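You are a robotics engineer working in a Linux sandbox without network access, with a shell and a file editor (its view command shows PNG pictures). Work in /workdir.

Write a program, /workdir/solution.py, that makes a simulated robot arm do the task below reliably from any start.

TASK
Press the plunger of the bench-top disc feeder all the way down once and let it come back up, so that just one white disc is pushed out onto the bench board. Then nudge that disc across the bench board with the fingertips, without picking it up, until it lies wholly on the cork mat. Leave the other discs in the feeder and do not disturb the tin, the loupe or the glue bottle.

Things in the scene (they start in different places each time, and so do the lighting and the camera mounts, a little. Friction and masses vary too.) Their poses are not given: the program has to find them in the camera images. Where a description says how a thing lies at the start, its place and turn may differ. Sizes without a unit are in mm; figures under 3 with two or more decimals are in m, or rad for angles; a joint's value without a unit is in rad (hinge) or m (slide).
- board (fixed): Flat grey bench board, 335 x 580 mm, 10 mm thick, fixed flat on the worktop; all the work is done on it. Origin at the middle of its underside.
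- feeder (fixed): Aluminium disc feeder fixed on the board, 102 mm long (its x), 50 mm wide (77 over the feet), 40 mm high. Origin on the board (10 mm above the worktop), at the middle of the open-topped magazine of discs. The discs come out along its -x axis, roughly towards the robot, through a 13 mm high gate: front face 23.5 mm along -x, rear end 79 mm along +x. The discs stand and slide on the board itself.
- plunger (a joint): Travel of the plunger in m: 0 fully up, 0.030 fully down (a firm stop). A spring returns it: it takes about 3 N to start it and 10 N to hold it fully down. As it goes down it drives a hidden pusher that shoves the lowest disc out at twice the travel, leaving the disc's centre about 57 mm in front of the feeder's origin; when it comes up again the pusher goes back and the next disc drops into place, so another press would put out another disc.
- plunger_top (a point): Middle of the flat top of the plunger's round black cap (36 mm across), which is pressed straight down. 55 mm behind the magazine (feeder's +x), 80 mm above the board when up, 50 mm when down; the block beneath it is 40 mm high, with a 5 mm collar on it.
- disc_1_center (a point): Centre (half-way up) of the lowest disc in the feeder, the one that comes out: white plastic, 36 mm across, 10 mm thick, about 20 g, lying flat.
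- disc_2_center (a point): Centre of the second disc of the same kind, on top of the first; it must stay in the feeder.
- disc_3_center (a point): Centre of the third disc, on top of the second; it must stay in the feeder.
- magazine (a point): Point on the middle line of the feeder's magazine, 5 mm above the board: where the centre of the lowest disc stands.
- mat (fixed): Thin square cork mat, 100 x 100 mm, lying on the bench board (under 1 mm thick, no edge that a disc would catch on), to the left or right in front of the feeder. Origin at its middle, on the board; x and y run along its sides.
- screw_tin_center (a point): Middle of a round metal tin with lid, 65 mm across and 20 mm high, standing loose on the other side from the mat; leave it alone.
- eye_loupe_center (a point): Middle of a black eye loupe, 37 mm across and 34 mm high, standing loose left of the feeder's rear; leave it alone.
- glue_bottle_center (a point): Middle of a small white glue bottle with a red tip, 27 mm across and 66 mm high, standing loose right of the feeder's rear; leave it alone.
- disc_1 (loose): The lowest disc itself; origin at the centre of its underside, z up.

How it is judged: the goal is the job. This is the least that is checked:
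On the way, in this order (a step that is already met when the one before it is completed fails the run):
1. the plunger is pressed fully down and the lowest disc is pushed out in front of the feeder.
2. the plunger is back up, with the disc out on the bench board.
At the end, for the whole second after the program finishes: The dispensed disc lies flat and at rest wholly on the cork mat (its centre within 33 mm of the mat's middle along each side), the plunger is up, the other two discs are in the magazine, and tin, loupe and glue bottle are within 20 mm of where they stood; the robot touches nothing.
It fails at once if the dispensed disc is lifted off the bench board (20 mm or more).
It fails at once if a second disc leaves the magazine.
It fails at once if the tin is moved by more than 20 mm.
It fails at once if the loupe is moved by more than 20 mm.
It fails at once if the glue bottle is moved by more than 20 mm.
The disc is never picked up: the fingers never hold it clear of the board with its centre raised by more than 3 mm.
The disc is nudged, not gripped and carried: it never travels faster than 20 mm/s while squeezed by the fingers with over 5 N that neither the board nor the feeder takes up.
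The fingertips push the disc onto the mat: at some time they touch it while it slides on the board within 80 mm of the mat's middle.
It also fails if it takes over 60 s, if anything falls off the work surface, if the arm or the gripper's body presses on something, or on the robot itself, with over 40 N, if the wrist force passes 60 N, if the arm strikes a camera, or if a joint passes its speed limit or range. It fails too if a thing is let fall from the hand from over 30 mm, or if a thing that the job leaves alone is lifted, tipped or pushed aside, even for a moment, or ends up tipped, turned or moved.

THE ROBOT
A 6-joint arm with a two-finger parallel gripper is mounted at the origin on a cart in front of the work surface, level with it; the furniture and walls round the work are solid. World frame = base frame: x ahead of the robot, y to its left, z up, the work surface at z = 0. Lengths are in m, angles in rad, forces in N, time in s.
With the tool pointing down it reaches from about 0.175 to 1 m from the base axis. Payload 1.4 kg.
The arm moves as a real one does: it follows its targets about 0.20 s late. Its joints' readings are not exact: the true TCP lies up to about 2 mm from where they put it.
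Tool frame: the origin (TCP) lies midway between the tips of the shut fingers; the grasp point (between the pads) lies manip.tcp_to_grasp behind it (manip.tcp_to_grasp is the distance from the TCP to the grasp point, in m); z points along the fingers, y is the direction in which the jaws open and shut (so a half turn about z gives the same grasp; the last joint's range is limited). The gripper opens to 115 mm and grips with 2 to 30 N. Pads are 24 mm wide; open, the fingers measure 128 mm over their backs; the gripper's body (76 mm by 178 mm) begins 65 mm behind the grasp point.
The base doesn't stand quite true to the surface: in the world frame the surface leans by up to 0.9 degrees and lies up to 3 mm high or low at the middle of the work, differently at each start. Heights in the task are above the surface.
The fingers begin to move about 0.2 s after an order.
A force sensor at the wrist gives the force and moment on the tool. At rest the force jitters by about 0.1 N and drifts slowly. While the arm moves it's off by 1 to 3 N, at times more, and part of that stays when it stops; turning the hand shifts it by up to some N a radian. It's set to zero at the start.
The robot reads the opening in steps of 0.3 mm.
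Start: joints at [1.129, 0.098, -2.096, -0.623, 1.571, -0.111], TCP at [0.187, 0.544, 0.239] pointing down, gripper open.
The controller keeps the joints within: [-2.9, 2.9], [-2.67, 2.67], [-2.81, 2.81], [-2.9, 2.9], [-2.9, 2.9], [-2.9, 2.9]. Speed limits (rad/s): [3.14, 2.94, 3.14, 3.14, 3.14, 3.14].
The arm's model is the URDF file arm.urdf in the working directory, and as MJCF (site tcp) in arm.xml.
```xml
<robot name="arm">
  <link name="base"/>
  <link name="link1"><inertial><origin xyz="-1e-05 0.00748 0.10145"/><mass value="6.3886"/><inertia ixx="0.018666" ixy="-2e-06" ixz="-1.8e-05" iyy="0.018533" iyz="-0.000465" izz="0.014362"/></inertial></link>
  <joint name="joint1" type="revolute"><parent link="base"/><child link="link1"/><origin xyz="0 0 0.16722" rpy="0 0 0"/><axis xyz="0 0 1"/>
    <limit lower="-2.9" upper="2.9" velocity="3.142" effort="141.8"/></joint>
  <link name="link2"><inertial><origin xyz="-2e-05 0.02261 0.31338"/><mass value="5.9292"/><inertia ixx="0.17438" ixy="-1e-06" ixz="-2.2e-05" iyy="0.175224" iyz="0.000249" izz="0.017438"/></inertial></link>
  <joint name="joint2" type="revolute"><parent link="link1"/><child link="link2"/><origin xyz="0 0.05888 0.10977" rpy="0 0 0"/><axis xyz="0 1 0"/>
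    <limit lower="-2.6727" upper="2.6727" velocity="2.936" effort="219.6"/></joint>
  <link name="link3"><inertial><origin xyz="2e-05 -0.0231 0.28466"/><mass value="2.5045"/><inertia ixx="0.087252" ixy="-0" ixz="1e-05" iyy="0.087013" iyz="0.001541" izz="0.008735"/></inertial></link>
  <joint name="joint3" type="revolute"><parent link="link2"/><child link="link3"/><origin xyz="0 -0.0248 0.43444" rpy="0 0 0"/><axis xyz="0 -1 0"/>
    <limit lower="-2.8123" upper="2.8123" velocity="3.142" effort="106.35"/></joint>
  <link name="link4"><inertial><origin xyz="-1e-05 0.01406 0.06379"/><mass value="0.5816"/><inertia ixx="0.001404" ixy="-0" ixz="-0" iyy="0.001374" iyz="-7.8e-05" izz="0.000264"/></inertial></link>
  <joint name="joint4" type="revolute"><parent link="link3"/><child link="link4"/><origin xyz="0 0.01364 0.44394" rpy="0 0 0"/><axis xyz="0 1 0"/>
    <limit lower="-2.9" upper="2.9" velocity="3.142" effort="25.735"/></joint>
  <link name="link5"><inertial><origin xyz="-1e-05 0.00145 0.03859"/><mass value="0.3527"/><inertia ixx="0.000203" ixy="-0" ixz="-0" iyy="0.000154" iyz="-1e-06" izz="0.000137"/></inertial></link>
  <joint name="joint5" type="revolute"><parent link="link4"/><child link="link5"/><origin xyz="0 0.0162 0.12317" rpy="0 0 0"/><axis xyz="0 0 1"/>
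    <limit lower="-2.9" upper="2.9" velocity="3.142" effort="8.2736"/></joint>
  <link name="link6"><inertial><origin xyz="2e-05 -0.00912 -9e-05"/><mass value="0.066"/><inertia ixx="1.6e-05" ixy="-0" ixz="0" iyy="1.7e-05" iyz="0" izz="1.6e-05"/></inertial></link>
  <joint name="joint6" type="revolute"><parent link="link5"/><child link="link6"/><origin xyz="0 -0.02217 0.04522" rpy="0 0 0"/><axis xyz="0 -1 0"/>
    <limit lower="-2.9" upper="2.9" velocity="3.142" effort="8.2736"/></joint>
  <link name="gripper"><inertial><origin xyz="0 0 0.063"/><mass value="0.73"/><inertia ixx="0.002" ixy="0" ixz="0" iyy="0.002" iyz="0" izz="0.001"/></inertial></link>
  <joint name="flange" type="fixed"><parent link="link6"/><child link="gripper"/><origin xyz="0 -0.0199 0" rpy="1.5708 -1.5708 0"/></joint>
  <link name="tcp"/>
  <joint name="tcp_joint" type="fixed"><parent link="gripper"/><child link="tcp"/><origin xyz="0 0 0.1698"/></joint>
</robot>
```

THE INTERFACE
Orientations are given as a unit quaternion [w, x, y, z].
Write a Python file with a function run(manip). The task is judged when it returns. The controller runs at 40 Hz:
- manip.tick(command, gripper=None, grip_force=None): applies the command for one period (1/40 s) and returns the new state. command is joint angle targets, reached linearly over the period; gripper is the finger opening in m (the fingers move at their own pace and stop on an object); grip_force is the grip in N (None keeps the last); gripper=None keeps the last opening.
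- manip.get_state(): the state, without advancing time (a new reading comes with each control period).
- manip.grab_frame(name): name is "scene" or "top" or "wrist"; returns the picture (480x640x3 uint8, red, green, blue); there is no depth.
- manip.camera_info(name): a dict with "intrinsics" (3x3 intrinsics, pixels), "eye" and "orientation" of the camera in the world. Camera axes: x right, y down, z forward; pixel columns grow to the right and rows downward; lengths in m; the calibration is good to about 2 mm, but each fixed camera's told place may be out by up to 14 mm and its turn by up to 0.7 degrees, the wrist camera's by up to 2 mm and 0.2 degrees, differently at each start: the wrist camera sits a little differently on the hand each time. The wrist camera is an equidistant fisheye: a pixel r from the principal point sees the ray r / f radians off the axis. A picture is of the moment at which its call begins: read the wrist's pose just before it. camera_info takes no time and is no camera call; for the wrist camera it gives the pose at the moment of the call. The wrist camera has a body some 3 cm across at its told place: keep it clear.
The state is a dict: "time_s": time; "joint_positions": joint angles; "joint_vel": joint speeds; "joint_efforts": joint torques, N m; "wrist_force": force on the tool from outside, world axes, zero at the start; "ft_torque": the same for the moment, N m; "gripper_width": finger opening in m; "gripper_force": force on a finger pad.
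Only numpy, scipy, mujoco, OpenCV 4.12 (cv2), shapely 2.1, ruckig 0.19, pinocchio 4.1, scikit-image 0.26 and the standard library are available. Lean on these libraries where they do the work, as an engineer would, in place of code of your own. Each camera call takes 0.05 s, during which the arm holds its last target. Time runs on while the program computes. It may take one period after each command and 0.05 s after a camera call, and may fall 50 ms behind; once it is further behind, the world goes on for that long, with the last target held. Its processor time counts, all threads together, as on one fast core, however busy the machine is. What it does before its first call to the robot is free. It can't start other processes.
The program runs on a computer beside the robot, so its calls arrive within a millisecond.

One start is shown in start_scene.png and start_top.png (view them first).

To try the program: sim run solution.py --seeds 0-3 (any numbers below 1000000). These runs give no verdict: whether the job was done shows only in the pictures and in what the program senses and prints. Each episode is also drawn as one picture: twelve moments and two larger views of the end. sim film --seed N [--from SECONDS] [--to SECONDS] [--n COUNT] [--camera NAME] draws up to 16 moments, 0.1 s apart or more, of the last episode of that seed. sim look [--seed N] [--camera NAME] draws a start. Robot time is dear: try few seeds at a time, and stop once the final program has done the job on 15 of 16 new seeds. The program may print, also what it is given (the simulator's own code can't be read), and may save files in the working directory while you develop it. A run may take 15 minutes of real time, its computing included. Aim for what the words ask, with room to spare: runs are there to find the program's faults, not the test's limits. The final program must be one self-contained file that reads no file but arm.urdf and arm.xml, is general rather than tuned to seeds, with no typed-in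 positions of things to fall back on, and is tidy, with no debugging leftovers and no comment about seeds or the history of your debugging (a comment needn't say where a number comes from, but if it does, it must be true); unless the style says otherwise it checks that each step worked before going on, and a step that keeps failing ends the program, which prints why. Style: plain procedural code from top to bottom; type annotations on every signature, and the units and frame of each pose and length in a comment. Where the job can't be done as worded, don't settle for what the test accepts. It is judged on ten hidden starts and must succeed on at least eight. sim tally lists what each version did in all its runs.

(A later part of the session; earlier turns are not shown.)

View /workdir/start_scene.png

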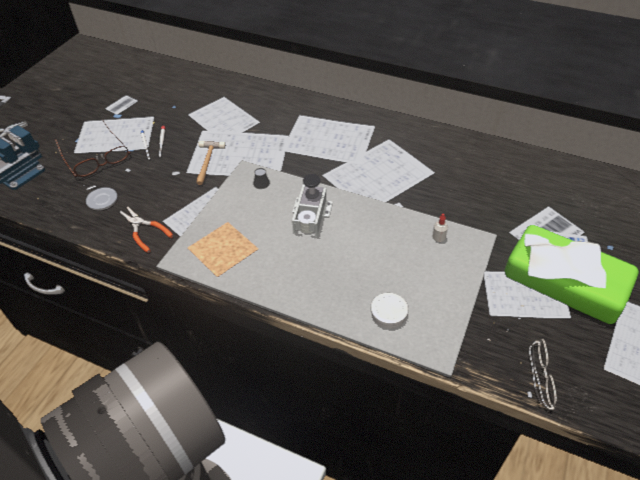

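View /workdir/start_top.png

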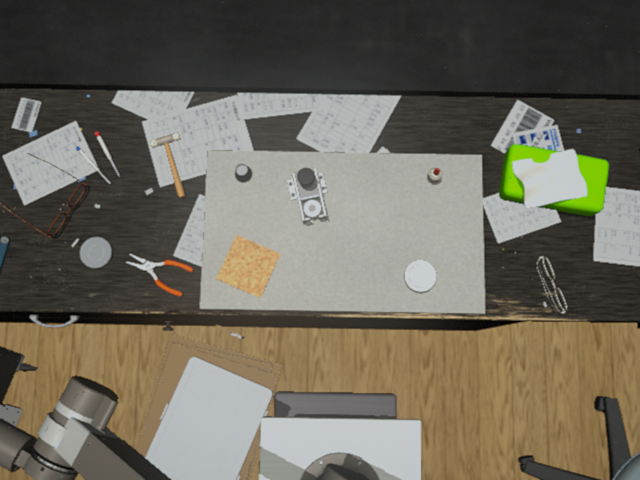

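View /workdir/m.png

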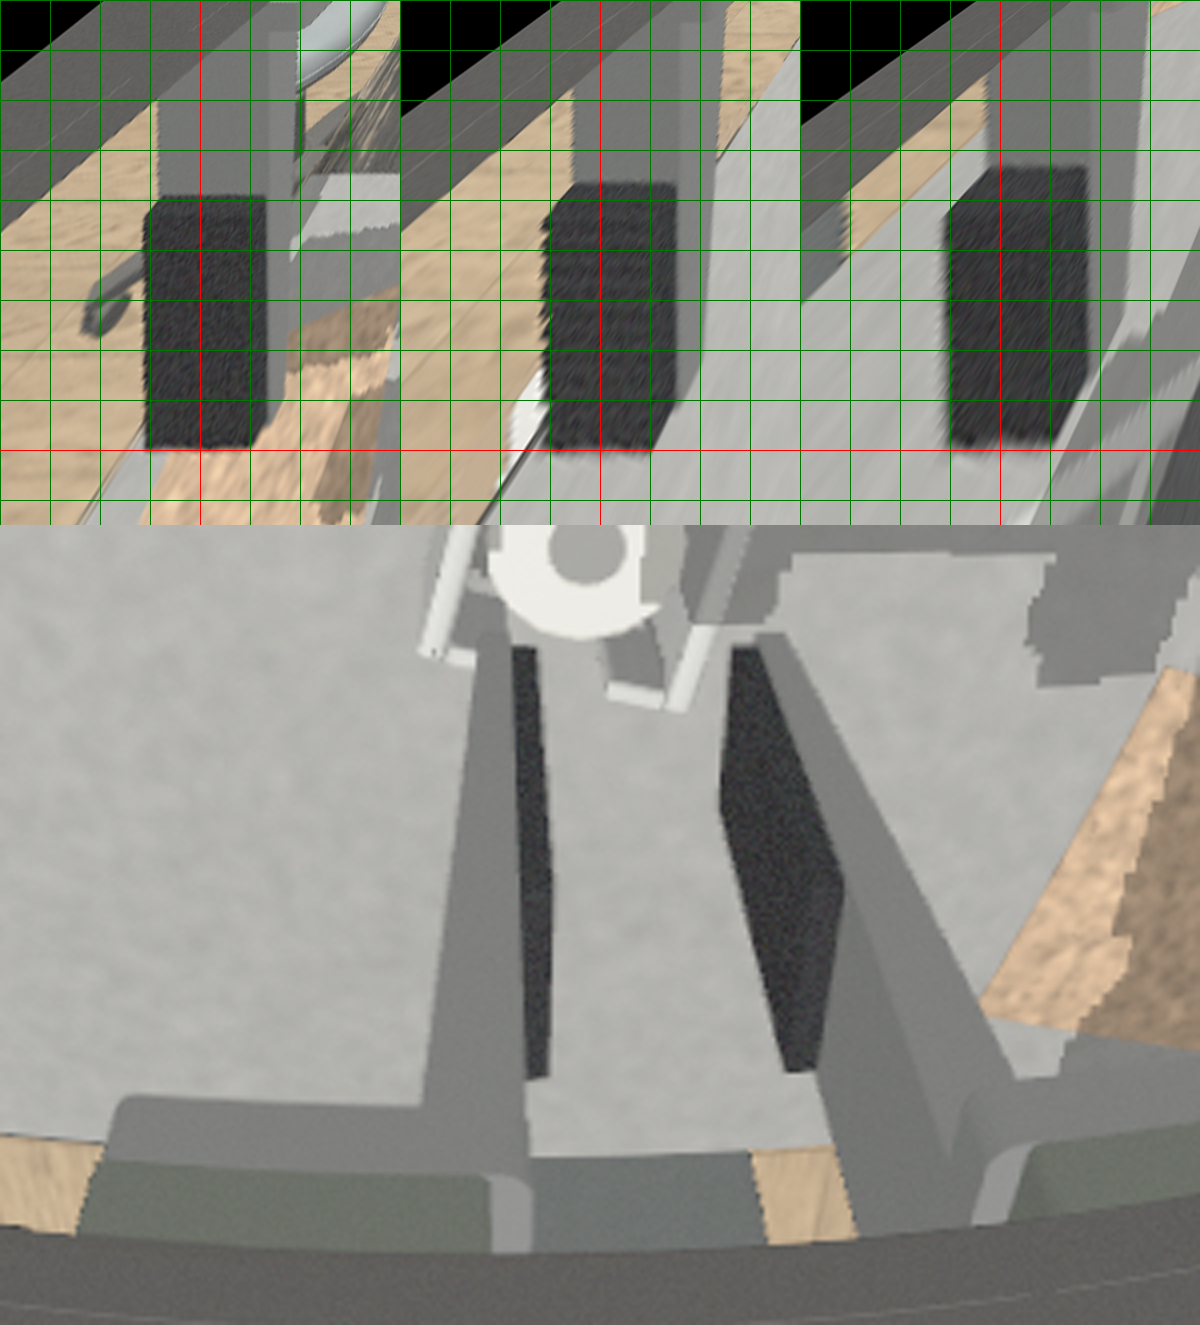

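```bash
cd /workdir; cat > solution.py <<'E'
"""Dispense one disc from the feeder and nudge it onto the cork mat.

The top camera gives the layout relative to the bench board and the wrist camera gives the
board's pose relative to the arm. The shut fingers press the plunger to its stop. The fingers,
a little apart, then push the disc ahead of them in short legs, with a look after each leg.

Units: m, rad, s and N throughout. A pose is a 4x4 matrix. Frames:
  world   the robot's base frame.
  board   origin in the middle of the board's top face, x along the short side away from the
          robot, z up. A "place" is (x, y, yaw) in this frame.
  tool    origin at the TCP, z along the fingers, y along the jaws, x towards the wrist camera.
  feeder  origin under the magazine's middle, x towards the plunger, z up.
"""
from typing import Any, NamedTuple

import cv2
import mujoco
import numpy as np
from scipy.optimize import least_squares
from scipy.spatial.transform import Rotation
from shapely import MultiPoint, Point, Polygon, unary_union

# The things (m; heights are above the board).
BOARD_HALF = np.array([0.1675, 0.290])      # half sizes, board x and y
BOARD_THICKNESS = 0.010
MAT_HALF = 0.050
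DISC_RADIUS = 0.018
DISC_DOT_RADIUS = 0.007                     # the grey spot in the middle of a disc's face
DISC_HEIGHT = 0.010
STACK_HEIGHT = 0.030                        # top of the three discs in the magazine
CAP_RADIUS = 0.018
CAP_UP, CAP_DOWN = 0.080, 0.050             # height of the cap's top
CAP_X, OUTLET_X = 0.055, -0.057             # feeder x of the cap and of the dispensed disc
FEEDER_BODY = (-0.0235, 0.079, 0.025)       # feeder frame: least x, greatest x, half width
FEEDER_FEET = (0.030, 0.079, 0.0385)        # likewise
TIN_RADIUS, TIN_HEIGHT = 0.0325, 0.020
LOUPE_RADIUS = 0.0185
BOTTLE_RADIUS, BOTTLE_TIP_HEIGHT = 0.0135, 0.058

# The hand (m, tool frame).
PUSH_OPENING = 0.022
FINGERS = (-0.012, 0.012, PUSH_OPENING / 2 + 0.011)   # outline up to the feeder's height
NEST = 0.012 + np.sqrt(DISC_RADIUS**2 - (PUSH_OPENING / 2)**2)   # x of a disc touching both tips
STANDOFF = 0.007                            # gap to the disc when the fingers come down

# The motions.
PERIOD = 1 / 40                             # s
SURVEY_HEIGHT = 0.27                        # m, TCP above the board to see all of it
TRAVEL_HEIGHT = 0.110                       # m, TCP above the board, clear of everything on it
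PUSH_HEIGHT = 0.0045                        # m, TCP above the board while pushing
PUSH_LEAN = np.radians(4)                   # rad, lifts the gripper's body clear of the cap
PUSH_SPEED = 0.045                          # m/s, mean over a leg
CLEARANCE = 0.007                           # m, wanted between fingers or disc and other things
GOAL_TOLERANCE = 0.003                      # m
STOP_FORCE = 17.0                           # N, well above the spring's force when fully down
TOUCH_FORCE = 3.0                           # N
BUMP_FORCE = 12.0                           # N, ends a move that should meet nothing
TIME_LIMIT = 54.0                           # s, no new leg is begun after this
TRIES = 3

MODEL = mujoco.MjModel.from_xml_path("arm.xml")
DATA = mujoco.MjData(MODEL)
cv2.setNumThreads(1)


class StepFailed(Exception):
    """A step did not work; the message says why."""


class View(NamedTuple):
    image: np.ndarray        # RGB
    intrinsics: np.ndarray   # 3x3, pixels
    pose: np.ndarray         # camera in the world (m)
    fisheye: bool


class Layout(NamedTuple):
    feeder: np.ndarray       # place (m, m, rad; board frame)
    mat: np.ndarray          # place (m, m, rad; board frame)
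    bystanders: Any          # shapely outlines of tin, loupe and bottle (m, board frame)


# ---------------------------------------------------------------- geometry

def make_pose(position: Any, rotation: Rotation) -> np.ndarray:
    """Pose from a position (m) and a rotation, both given in the same parent frame."""
    pose = np.eye(4)
    pose[:3, :3], pose[:3, 3] = rotation.as_matrix(), position
    return pose


def flat_pose(x: float, y: float, z: float, yaw: float) -> np.ndarray:
    """Pose at (x, y, z) (m) turned by yaw (rad) about the parent frame's z."""
    return make_pose([x, y, z], Rotation.from_euler("z", yaw))


def heading(yaw: float) -> np.ndarray:
    """Unit 2-vector at the angle yaw (rad)."""
    return np.array([np.cos(yaw), np.sin(yaw)])


def bearing(vector: np.ndarray) -> float:
    """Angle (rad) of a vector in its frame's xy plane."""
    return float(np.arctan2(vector[1], vector[0]))


def wrap(angle: float) -> float:
    """The angle (rad) brought within half a turn of zero."""
    return (angle + np.pi) % (2 * np.pi) - np.pi


def turn(points: np.ndarray, yaw: float) -> np.ndarray:
    """2-D points (m) turned by yaw (rad) about their frame's origin."""
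    return points @ np.array([heading(yaw), heading(yaw + np.pi / 2)])


def corners(extent: tuple[float, float, float], xy: np.ndarray, yaw: float) -> np.ndarray:
    """Corners (m, board frame) of a rectangle (least x, greatest x, half width) put at xy, yaw."""
    low, high, half = extent
    return xy + turn(np.array([[low, -half], [high, -half], [high, half], [low, half]]), yaw)


# ---------------------------------------------------------------- vision

def take_view(manip: Any, name: str) -> View:
    """A picture with its camera's pose (m, world)."""
    info = manip.camera_info(name)
    pose = make_pose(info["eye"], Rotation.from_quat(np.roll(info["orientation"], -1)))
    return View(manip.grab_frame(name), np.asarray(info["intrinsics"]), pose, name == "wrist")


def sample(view: View, frame: np.ndarray, points: np.ndarray) -> np.ndarray:
    """Colours seen at an HxWx3 array of points (m) given in frame (a pose in the world)."""
    to_camera = np.linalg.inv(view.pose) @ frame
    x, y, z = np.moveaxis(points @ to_camera[:3, :3].T + to_camera[:3, 3], -1, 0)
    off_axis = np.hypot(x, y) + 1e-12
    scale = np.arctan2(off_axis, z) / off_axis if view.fisheye else 1 / z
    k = view.intrinsics
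    columns, rows = k[0, 0] * x * scale + k[0, 2], k[1, 1] * y * scale + k[1, 2]
    return cv2.remap(view.image.astype(np.float32), np.float32(columns), np.float32(rows),
                     cv2.INTER_LINEAR, borderMode=cv2.BORDER_REPLICATE)


def make_grid(centre: Any, half: Any, step: float) -> np.ndarray:
    """HxWx2 points (m, centre's frame) within +-half of centre; x runs down the rows."""
    nx, ny = np.round(np.broadcast_to(half, 2) / step).astype(int)
    return np.stack(np.mgrid[-nx:nx + 1, -ny:ny + 1], -1) * step + centre


def plan_view(view: View, frame: np.ndarray, grid: np.ndarray, height: float) -> np.ndarray:
    """The picture laid on the plane z = height (m) of frame (a pose in the world), at grid."""
    return sample(view, frame, np.dstack([grid, np.full(grid.shape[:2], height)]))


def correlate(image: np.ndarray, kernel: np.ndarray) -> np.ndarray:
    """Weighted sum of the image about every pixel."""
    return cv2.filter2D(np.float32(image), -1, np.float32(kernel), borderType=cv2.BORDER_CONSTANT)


def peak(score: np.ndarray, grid: np.ndarray) -> tuple[np.ndarray, float]:
    """The grid point (m, the grid's frame) with the highest score, and that score."""
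    best = np.unravel_index(np.argmax(score), score.shape)
    return grid[best], float(score[best])


def circle_score(picture: np.ndarray, radius: float, step: float) -> np.ndarray:
    """How well each pixel is the centre of a circle: +1 if light on dark, -1 if dark on light.

    radius and the pixel size step are in m. Edges count by their direction rather than their
    strength, so that a shadow across the circle matters little.
    """
    shade = cv2.GaussianBlur(np.log(picture.mean(-1) + 15), (0, 0), 0.0007 / step)
    slope = np.stack(np.gradient(shade, step), -1)            # per m
    slope /= np.hypot(np.linalg.norm(slope, axis=-1, keepdims=True), 15.0)
    offsets = make_grid(0.0, radius + 0.003, step)
    distance = np.linalg.norm(offsets, axis=-1) + 1e-9
    ring = np.exp(-0.5 * ((distance - radius) / 0.0008)**2)
    inward = -offsets * (ring / ring.sum() / distance)[..., None]
    return correlate(slope[..., 0], inward[..., 0]) + correlate(slope[..., 1], inward[..., 1])


def disc_score(picture: np.ndarray, step: float) -> np.ndarray:
    """Score, up to 1, for a white disc with its grey spot; step is the pixel size (m)."""
    return (0.6 * circle_score(picture, DISC_RADIUS, step)
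            - 0.4 * circle_score(picture, DISC_DOT_RADIUS, step))


def search_board(view: View) -> np.ndarray:
    """Rough pose of the board (m, world): the best light rectangle of its size within reach."""
    step = 0.004
    grid = make_grid([0.55, 0.0], [0.45, 0.65], step)         # m, the work area ahead
    nx, ny = np.round(BOARD_HALF / step).astype(int)
    best_score, best_pose = -np.inf, np.eye(4)
    for yaw in np.radians(np.arange(-12, 12.1, 1.5)):
        frame = flat_pose(0, 0, BOARD_THICKNESS, yaw)
        grey = cv2.GaussianBlur(plan_view(view, frame, grid, 0).mean(-1), (0, 0), 1)
        score = np.ones_like(grey)
        for axis, reach, window in ((0, nx, (2 * ny + 1, 1)), (1, ny, (1, 2 * nx + 1))):
            for side in (-1, 1):
                fall = np.clip(-side * np.gradient(grey, axis=axis), 0, 15)
                score *= np.roll(cv2.blur(fall, window), -side * reach, axis)
        inner = np.s_[nx:-nx, ny:-ny]
        xy, value = peak(score[inner], grid[inner])
        if value > best_score:
            best_score, best_pose = value, frame @ flat_pose(*xy, 0, 0)
    return best_pose


def fit_board(view: View, board: np.ndarray) -> np.ndarray:
    """Refine the board's pose (m, world) in all six freedoms on the edges of its top face."""
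    along = np.linspace(-0.96, 0.96, 60)[:, None]
    normals = np.repeat([[1, 0], [0, 1], [-1, 0], [0, -1]], len(along), 0)
    rim = (normals + np.tile(along, (4, 1)) * normals[:, ::-1]) * BOARD_HALF
    for reach in (0.012, 0.005, 0.004):                       # m, searched across each edge
        across = np.arange(-reach, reach, 0.0002)
        probes = np.pad(rim[:, None] + across[:, None] * normals[:, None], ((0, 0), (0, 0), (0, 1)))
        grey = cv2.GaussianBlur(sample(view, board, probes).mean(-1), (21, 1), 3)
        fall = -np.gradient(grey, across, axis=1)
        strong = fall.max(1) > 5000                           # grey levels per m
        edges = probes[np.arange(len(rim)), fall.argmax(1)][strong]
        eye = (np.linalg.inv(board) @ view.pose)[:3, 3]
        args = (eye, edges - eye, normals[strong])
        fit = least_squares(board_misfit, np.zeros(6), args=args, loss="cauchy", f_scale=0.0005)
        board = board @ make_pose(fit.x[:3], Rotation.from_rotvec(fit.x[3:]))
    on_edge = normals[strong][np.abs(fit.fun[:-3]) < 0.0015]
    counts = np.unique(on_edge, axis=0, return_counts=True)[1]
    if len(counts) < 4 or counts.min() < 8:
        raise StepFailed("the four edges of the board were not found")
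    return board


def board_misfit(change: np.ndarray, eye: np.ndarray, rays: np.ndarray,
                 normals: np.ndarray) -> np.ndarray:
    """Distances (m) by which edge rays miss the board's edges, then a weak pull to no change.

    change is a shift (m) and a rotation vector (rad); it, eye and rays are in the board frame.
    """
    rotation = Rotation.from_rotvec(change[3:]).as_matrix()
    eye, rays = (eye - change[:3]) @ rotation, rays @ rotation
    hits = eye[:2] - eye[2] * rays[:, :2] / rays[:, 2:]
    return np.r_[(hits * normals).sum(1) - np.abs(normals) @ BOARD_HALF, 0.02 * change[2:5]]


def find_feeder(view: View, board: np.ndarray, grid: np.ndarray, step: float) -> np.ndarray:
    """Place of the feeder, from its cap and its top disc; grid and step in m, board frame."""
    disc = disc_score(plan_view(view, board, grid, STACK_HEIGHT), step)
    cap = -circle_score(plan_view(view, board, grid, CAP_UP), CAP_RADIUS, step)
    best_score, best_place = 0.0, np.zeros(3)
    for yaw in np.radians(np.arange(-60, 60.1, 1)):
        down, right = CAP_X * heading(yaw) / step
        cap_behind = cv2.warpAffine(cap, np.array([[1, 0, -right], [0, 1, -down]]), cap.shape[::-1])
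        xy, value = peak(np.clip(disc, 0, 1) * np.clip(cap_behind, 0, 1), grid)
        if value > best_score:
            best_score, best_place = value, np.r_[xy, yaw]
    print("DBG feeder", best_score)
    if best_score < 0.12:
        raise StepFailed("the feeder was not found")
    return best_place


def find_mat(view: View, board: np.ndarray) -> np.ndarray:
    """Place of the mat, judged only by what lies on the board (a pose in the world, m)."""
    step = 0.001
    grid = make_grid(0.0, BOARD_HALF + 0.03, step)
    on_board = (np.abs(grid) < BOARD_HALF - 0.003).all(-1)
    picture = plan_view(view, board, grid, 0)
    warmth = np.log((picture[..., 0] + 10) / (picture[..., 2] + 10))
    warmth -= np.median(warmth[on_board])
    level = np.percentile(warmth[on_board], 99.3)
    votes = np.where(on_board, np.clip(2 * warmth / level - 0.9, -0.6, 0.6), 0)
    rough = peak(cv2.blur(np.float32(votes), (81, 81)), grid)
    near = np.ix_(np.abs(grid[:, 0, 0] - rough[0][0]) < 0.12, np.abs(grid[0, :, 1] - rough[0][1]) < 0.12)
    offsets = make_grid(0.0, 1.45 * MAT_HALF, step)
    best_score, best_place = 0.0, np.zeros(3)
    for yaw in np.radians(np.arange(-45, 45, 1.5)):
        inside = np.clip((MAT_HALF - np.abs(turn(offsets, -yaw)).max(-1)) / step + 0.5, 0, 1)
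        xy, value = peak(correlate(votes[near], inside / inside.sum()), grid[near])
        if value > best_score:
            best_score, best_place = value, np.r_[xy, yaw]
    print("DBG mat", level, best_score)
    if level < 0.2 or best_score < 0.08:
        raise StepFailed("the mat was not found")
    return best_place


def find_layout(view: View, board: np.ndarray) -> Layout:
    """Everything on the board (a pose in the world, m), from the top picture."""
    step = 0.001
    grid = make_grid(0.0, BOARD_HALF + 0.025, step)
    feeder = find_feeder(view, board, grid, step)
    free = (np.abs(grid) < BOARD_HALF).all(-1)
    free &= np.linalg.norm(grid - feeder[:2] - CAP_X / 2 * heading(feeder[2]), axis=-1) > 0.055
    tin = np.abs(circle_score(plan_view(view, board, grid, TIN_HEIGHT), TIN_RADIUS, step))
    loupe = -cv2.blur(plan_view(view, board, grid, 0.010).mean(-1), (31, 31))
    tip = plan_view(view, board, grid, BOTTLE_TIP_HEIGHT) + 10
    bottle = cv2.blur(np.log(tip[..., 0] * tip[..., 2] / tip[..., 1]**2), (7, 7))
    outlines = [Point(peak(np.where(free, score, -np.inf), grid)[0]).buffer(radius + 0.003)
                for score, radius in ((tin, TIN_RADIUS), (loupe, LOUPE_RADIUS), (bottle, BOTTLE_RADIUS))]
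    return Layout(feeder, find_mat(view, board), unary_union(outlines))
E
cat > dev/tv.py <<'E'
import sys,pickle,time; sys.path.insert(0,'.')
from solution import *
np.set_printoptions(precision=4,suppress=True)
def V(e):
    n,c,im,_=e; return View(im,c['intrinsics'],make_pose(c['eye'],Rotation.from_quat(np.roll(c['orientation'],-1))),n=='wrist')
def d6(T): return np.r_[T[:3,3]*1e3,np.degrees(Rotation.from_matrix(T[:3,:3]).as_rotvec())].round(2)
def draw(v,B,L):
    g=make_grid(0.,BOARD_HALF+.04,.0015); im=np.ascontiguousarray(plan_view(v,B,g,0).astype('u1'))
    px=lambda P:np.int32(((np.array(P)-g[0,0])/.0015)[:,::-1]*16)
    for P in [corners((-.1675,.1675,.29),0,0),corners((-.05,.05,.05),L.mat[:2],L.mat[2]),corners(FEEDER_BODY,L.feeder[:2],L.feeder[2]),corners(FEEDER_FEET,L.feeder[:2],L.feeder[2])]+[q.exterior.coords for q in getattr(L.bystanders,'geoms',[L.bystanders])]:
        cv2.polylines(im,[px(P)],True,(0,0,255),1,cv2.LINE_AA,4)
    return im[::-1,::-1,::-1]
if __name__=='__main__':
  out=[]
  for k in (75114,26826,82131,95226):
    D=pickle.load(open(f'dev/d_{k}.pkl','rb')); t=time.process_time(); v=V(D[0]); B0=search_board(v); B=fit_board(v,B0); L=find_layout(v,B); print(k,time.process_time()-t,d6(B0),d6(B),L.feeder,L.mat)
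    for i in (2,3):
      try:
        w=V(D[i]); W=fit_board(w,search_board(w)); print(' wrist',d6(W)); print(find_feeder(w,W,make_grid(L.feeder[:2]+[.03,0],.08,.0005),.0005), find_mat(w,W))
        if i==2: out.append(draw(w,W,L))
      except StepFailed as e: print(e)
  for i in [1,2,3,4,5,6]+list(range(8,20))+[1,2]:
    u=v._replace(image=cv2.imread(f'pics/look_{i}.png')[...,::-1].copy())
    try:
        B=fit_board(u,search_board(u)); L=find_layout(u,B); print(i,d6(B),L.feeder,L.mat); out.append(draw(u,B,L))
    except StepFailed as e: print(i,e); out.append(out[0]*0)
  cv2.imwrite('m.png',np.vstack([np.hstack(out[i:i+4]) for i in range(0,24,4)]))
E
python dev/tv.py
```

View /workdir/m.png

```text
DBG feeder 0.8927468657493591
DBG mat 0.62191033 0.5854770541191101
75114 0.748886884 [542.   4.  10.   0.   0.   0.] [540.74   3.22  17.96   0.89  -0.03  -0.09] [ 0.014  -0.002  -0.2793] [-0.091  -0.167  -0.3142]
 wrist [530.62   1.01   5.86   0.2   -0.37  -0.32]
DBG feeder 0.8231468200683594
DBG mat 0.51694447 0.43194547295570374
[ 0.0145 -0.003  -0.2443] [-0.091  -0.168  -0.3142]
 wrist [529.91   1.86   6.08   0.21  -0.38  -0.33]
DBG feeder 0.79548579454422
DBG mat 0.5159541 0.5899212956428528
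[ 0.0145 -0.0035 -0.2269] [-0.091  -0.169  -0.3142]
DBG feeder 0.7968650460243225
DBG mat 0.61997515 0.32949763536453247
26826 0.6669141140000003 [530.  -8.  10.   0.   0.   0.] [529.81 -11.67  12.53  -0.07  -0.78   0.15] [-0.046   0.027   0.0524] [-0.145   0.258  -0.2094]
 wrist [532.    -0.09   4.87   0.4   -1.1   -0.16]
DBG feeder 0.8108475804328918
DBG mat 0.519766 0.32089799642562866
[-0.045   0.028   0.0349] [-0.145   0.259  -0.2094]
 wrist [530.08   8.08  11.66   0.2   -0.96  -0.2 ]
DBG feeder 0.1981794834136963
DBG mat 0.5212508 0.40444156527519226
[-0.04    0.0195  0.0175] [-0.14    0.247  -0.2094]
DBG feeder 0.9301228523254395
DBG mat 0.57931364 0.2658289670944214
82131 0.7032904310000001 [525.82  13.77  10.     0.     0.     1.5 ] [527.42  14.63  12.58  -0.31  -0.6    0.54] [-0.041  -0.093   0.2618] [-0.165  -0.242  -0.2094]
 wrist [531.1    2.     7.26  -0.65  -0.67  -0.25]
DBG feeder 0.7517303228378296
DBG mat 0.44615367 0.07135952264070511
the mat was not found
 wrist [530.46   2.24   7.61  -0.57  -0.71  -0.29]
DBG feeder 0.4893820881843567
DBG mat 0.45420521 0.20654751360416412
[-0.0395 -0.095   0.2443] [-0.165  -0.245  -0.1833]
DBG feeder 0.8261103630065918
DBG mat 0.56888604 0.5857475996017456
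95226 0.8007171319999999 [514.  12.  10.   0.   0.   0.] [516.31   8.97   4.89   0.48   0.46  -0.2 ] [ 0.036  -0.094  -0.0698] [-0.085   0.143  -0.3142]
 wrist [533.58   0.47   9.03   0.55  -0.48  -0.34]
DBG feeder 0.8437939882278442
DBG mat 0.48955044 0.4549761414527893
[ 0.037  -0.095  -0.0349] [-0.085   0.144  -0.3142]
 wrist [532.59   1.6    9.42   0.45  -0.41  -0.34]
DBG feeder 0.7101790308952332
DBG mat 0.4904811 0.598590612411499
[ 0.0375 -0.095  -0.0349] [-0.086   0.144  -0.3142]
DBG feeder 0.9163513779640198
DBG mat 0.61404693 0.5903871655464172
1 [521.85  22.04   1.96   1.32   0.03  -0.09] [0.027  0.044  0.2967] [-0.076  -0.213  -0.2356]
2 the four edges of the board were not found
3 the four edges of the board were not found
DBG feeder 0.8484857082366943
DBG mat 0.62403685 0.572646975517273
4 [482.08  21.6   -2.1    0.95   1.64   0.37] [ 0.035   0.044  -0.2793] [-0.086  -0.121   0.1047]
5 the four edges of the board were not found
6 the four edges of the board were not found
DBG feeder 0.7794201970100403
DBG mat 0.62098604 0.4170200824737549
8 [516.05  34.55   6.55   2.41   0.06  -0.13] [-0.047   0.05   -0.1745] [-0.145   0.209   0.4974]
9 the four edges of the board were not found
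10 the four edges of the board were not found
11 the four edges of the board were not found
DBG feeder 0.8684032559394836
DBG mat 0.5960776 0.574763298034668
12 [482.32   7.23  -3.62   0.96   2.35  -2.1 ] [ 0.046  -0.072  -0.2793] [-0.043   0.119   0.0524]
DBG feeder 0.8199663758277893
DBG mat 0.58626634 0.5744603276252747
13 [506.83  19.64 -31.87   1.21   1.45  -2.77] [-0.011   0.012  -0.2094] [-0.11    0.173  -0.3142]
DBG feeder 0.721742570400238
DBG mat 0.5595224 0.5835899114608765
14 [522.26   3.36  -0.37  -0.07  -0.03  -0.19] [ 0.058  0.103 -0.192] [-0.072 -0.114  0.   ]
DBG feeder 0.9303914308547974
DBG mat 0.57939637 0.2656268775463104
15 [486.58  11.15  -1.74   0.54   2.08  -1.26] [-0.041  -0.093   0.2618] [-0.165  -0.242  -0.2094]
DBG feeder 0.6691287755966187
DBG mat 0.5187479 0.5092312097549438
16 [490.68  -2.69  17.78   7.88  -0.41  -0.41] [-0.002   0.043  -0.1745] [-0.122   0.172   0.4451]
17 the four edges of the board were not found
DBG feeder 0.8261103630065918
DBG mat 0.56888604 0.5857475996017456
18 [516.31   8.97   4.89   0.48   0.46  -0.2 ] [ 0.036  -0.094  -0.0698] [-0.085   0.143  -0.3142]
19 the four edges of the board were not found
DBG feeder 0.9163513779640198
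DBG mat 0.61404693 0.5903871655464172
1 [521.85  22.04   1.96   1.32   0.03  -0.09] [0.027  0.044  0.2967] [-0.076  -0.213  -0.2356]
2 the four edges of the board were not found
Traceback (most recent call last):
  File "/workdir/dev/tv.py", line 27, in <module>
    cv2.imwrite('m.png',np.vstack([np.hstack(out[i:i+4]) for i in range(0,24,4)]))
                        ~~~~~~~~~^^^^^^^^^^^^^^^^^^^^^^^^^^^^^^^^^^^^^^^^^^^^^^^^
ValueError: all the input array dimensions except for the concatenation axis must match exactly, but along dimension 1, the array at index 0 has size 1764 and the array at index 5 has size 1323
```

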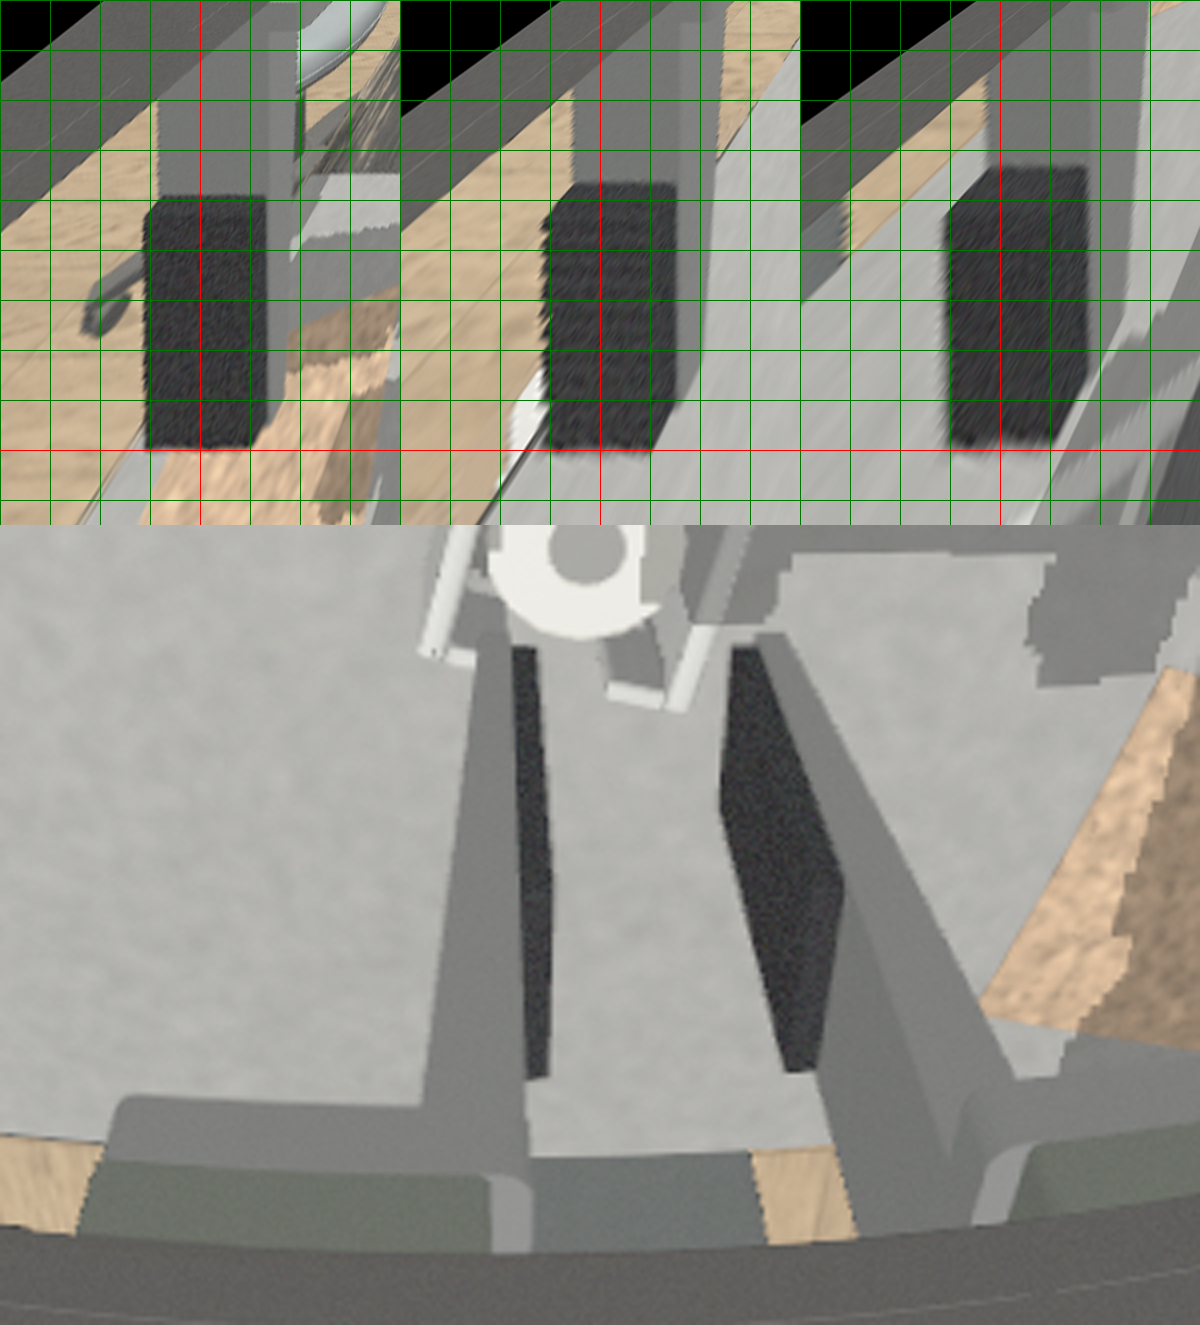

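```bash
cd /workdir; python - <<'E'
s=open('dev/tv.py').read()
s=s.replace("""    try:
        B=fit_board(u,search_board(u)); L=find_layout(u,B); print(i,d6(B),L.feeder,L.mat); out.append(draw(u,B,L))
    except StepFailed as e: print(i,e); out.append(out[0]*0)""","""    for dz in (0,.03,-.03,.06,-.06,.09,-.09):
      w=u._replace(pose=flat_pose(0,0,dz,0)@u.pose)
      try:
        B=fit_board(w,search_board(w)); L=find_layout(w,B); print(i,dz,d6(B),L.feeder,L.mat); out.append(draw(w,B,L)); break
      except StepFailed as e: pass
    else: out.append(out[0]*0)""").replace("+[1,2]:","+[1,2,3]:")
open('dev/tv.py','w').write(s)
E
python dev/tv.py | tail -63
```

View /workdir/m.png

```text
DBG feeder 0.9163513779640198
DBG mat 0.61404693 0.5903871655464172
1 0 [521.85  22.04   1.96   1.32   0.03  -0.09] [0.027  0.044  0.2967] [-0.076  -0.213  -0.2356]
DBG feeder 0.8927801847457886
DBG mat 0.62191206 0.5854746103286743
2 0.03 [517.04  11.57   4.28   0.46   1.03   0.42] [ 0.014  -0.002  -0.2793] [-0.091  -0.167  -0.3142]
DBG feeder 0.806080162525177
DBG mat 0.620079 0.3289684057235718
3 0.03 [514.04   4.67  10.86   0.44   0.03  -0.38] [-0.046   0.027   0.0524] [-0.145   0.258  -0.2094]
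DBG feeder 0.8484857082366943
DBG mat 0.62403685 0.572646975517273
4 0 [482.08  21.6   -2.1    0.95   1.64   0.37] [ 0.035   0.044  -0.2793] [-0.086  -0.121   0.1047]
DBG feeder 0.7693761587142944
DBG mat 0.54928416 0.5565633773803711
5 0.03 [504.05  13.42  -3.8    0.85   1.73  -0.27] [ 0.032   0.039  -0.1396] [-0.091   0.191  -0.4451]
DBG feeder 0.7787903547286987
DBG mat 0.58336645 0.5364199876785278
6 0.03 [519.15  16.74   4.79   0.49   0.93  -2.39] [ 0.067   0.053  -0.0873] [-0.057   0.245  -0.0785]
DBG feeder 0.7794201970100403
DBG mat 0.62098604 0.4170200824737549
8 0 [516.05  34.55   6.55   2.41   0.06  -0.13] [-0.047   0.05   -0.1745] [-0.145   0.209   0.4974]
DBG feeder 0.7460640072822571
DBG mat 0.5905325 0.5688695311546326
9 0.03 [500.2   19.67   9.44   1.4    1.95   0.35] [0.002  0.111  0.1571] [-0.087  -0.159   0.1571]
DBG feeder 0.7568203806877136
DBG mat 0.54412854 0.5808334946632385
10 0.03 [508.62  -4.24   2.17  -0.2    2.04  -1.93] [ 0.057 -0.004  0.192] [-0.073  -0.151   0.2356]
DBG feeder 0.8815560340881348
DBG mat 0.5718568 0.29416054487228394
11 0.03 [512.57  34.32  -2.99   1.15   0.82   0.33] [ 0.074   0.046  -0.2269] [-0.065   0.286   0.4189]
DBG feeder 0.8684032559394836
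DBG mat 0.5960776 0.574763298034668
12 0 [482.32   7.23  -3.62   0.96   2.35  -2.1 ] [ 0.046  -0.072  -0.2793] [-0.043   0.119   0.0524]
DBG feeder 0.8199663758277893
DBG mat 0.58626634 0.5744603276252747
13 0 [506.83  19.64 -31.87   1.21   1.45  -2.77] [-0.011   0.012  -0.2094] [-0.11    0.173  -0.3142]
DBG feeder 0.721742570400238
DBG mat 0.5595224 0.5835899114608765
14 0 [522.26   3.36  -0.37  -0.07  -0.03  -0.19] [ 0.058  0.103 -0.192] [-0.072 -0.114  0.   ]
DBG feeder 0.9303914308547974
DBG mat 0.57939637 0.2656268775463104
15 0 [486.58  11.15  -1.74   0.54   2.08  -1.26] [-0.041  -0.093   0.2618] [-0.165  -0.242  -0.2094]
DBG feeder 0.6691287755966187
DBG mat 0.5187479 0.5092312097549438
16 0 [490.68  -2.69  17.78   7.88  -0.41  -0.41] [-0.002   0.043  -0.1745] [-0.122   0.172   0.4451]
DBG feeder 0.7627029418945312
DBG mat 0.58263004 0.5762925744056702
17 0.03 [514.82   4.11   2.1    0.66   1.21  -0.99] [ 0.05   -0.039  -0.0698] [-0.047  -0.233  -0.2356]
DBG feeder 0.8261103630065918
DBG mat 0.56888604 0.5857475996017456
18 0 [516.31   8.97   4.89   0.48   0.46  -0.2 ] [ 0.036  -0.094  -0.0698] [-0.085   0.143  -0.3142]
DBG feeder 0.8111223578453064
DBG mat 0.59723485 0.5849910378456116
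19 0.03 [508.92   1.04  -3.44  -0.11   1.95  -0.7 ] [ 0.07   -0.063  -0.2793] [-0.028   0.111   0.1309]
DBG feeder 0.9163513779640198
DBG mat 0.61404693 0.5903871655464172
1 0 [521.85  22.04   1.96   1.32   0.03  -0.09] [0.027  0.044  0.2967] [-0.076  -0.213  -0.2356]
DBG feeder 0.8927801847457886
DBG mat 0.62191206 0.5854746103286743
2 0.03 [517.04  11.57   4.28   0.46   1.03   0.42] [ 0.014  -0.002  -0.2793] [-0.091  -0.167  -0.3142]
DBG feeder 0.806080162525177
DBG mat 0.620079 0.3289684057235718
3 0.03 [514.04   4.67  10.86   0.44   0.03  -0.38] [-0.046   0.027   0.0524] [-0.145   0.258  -0.2094]
```

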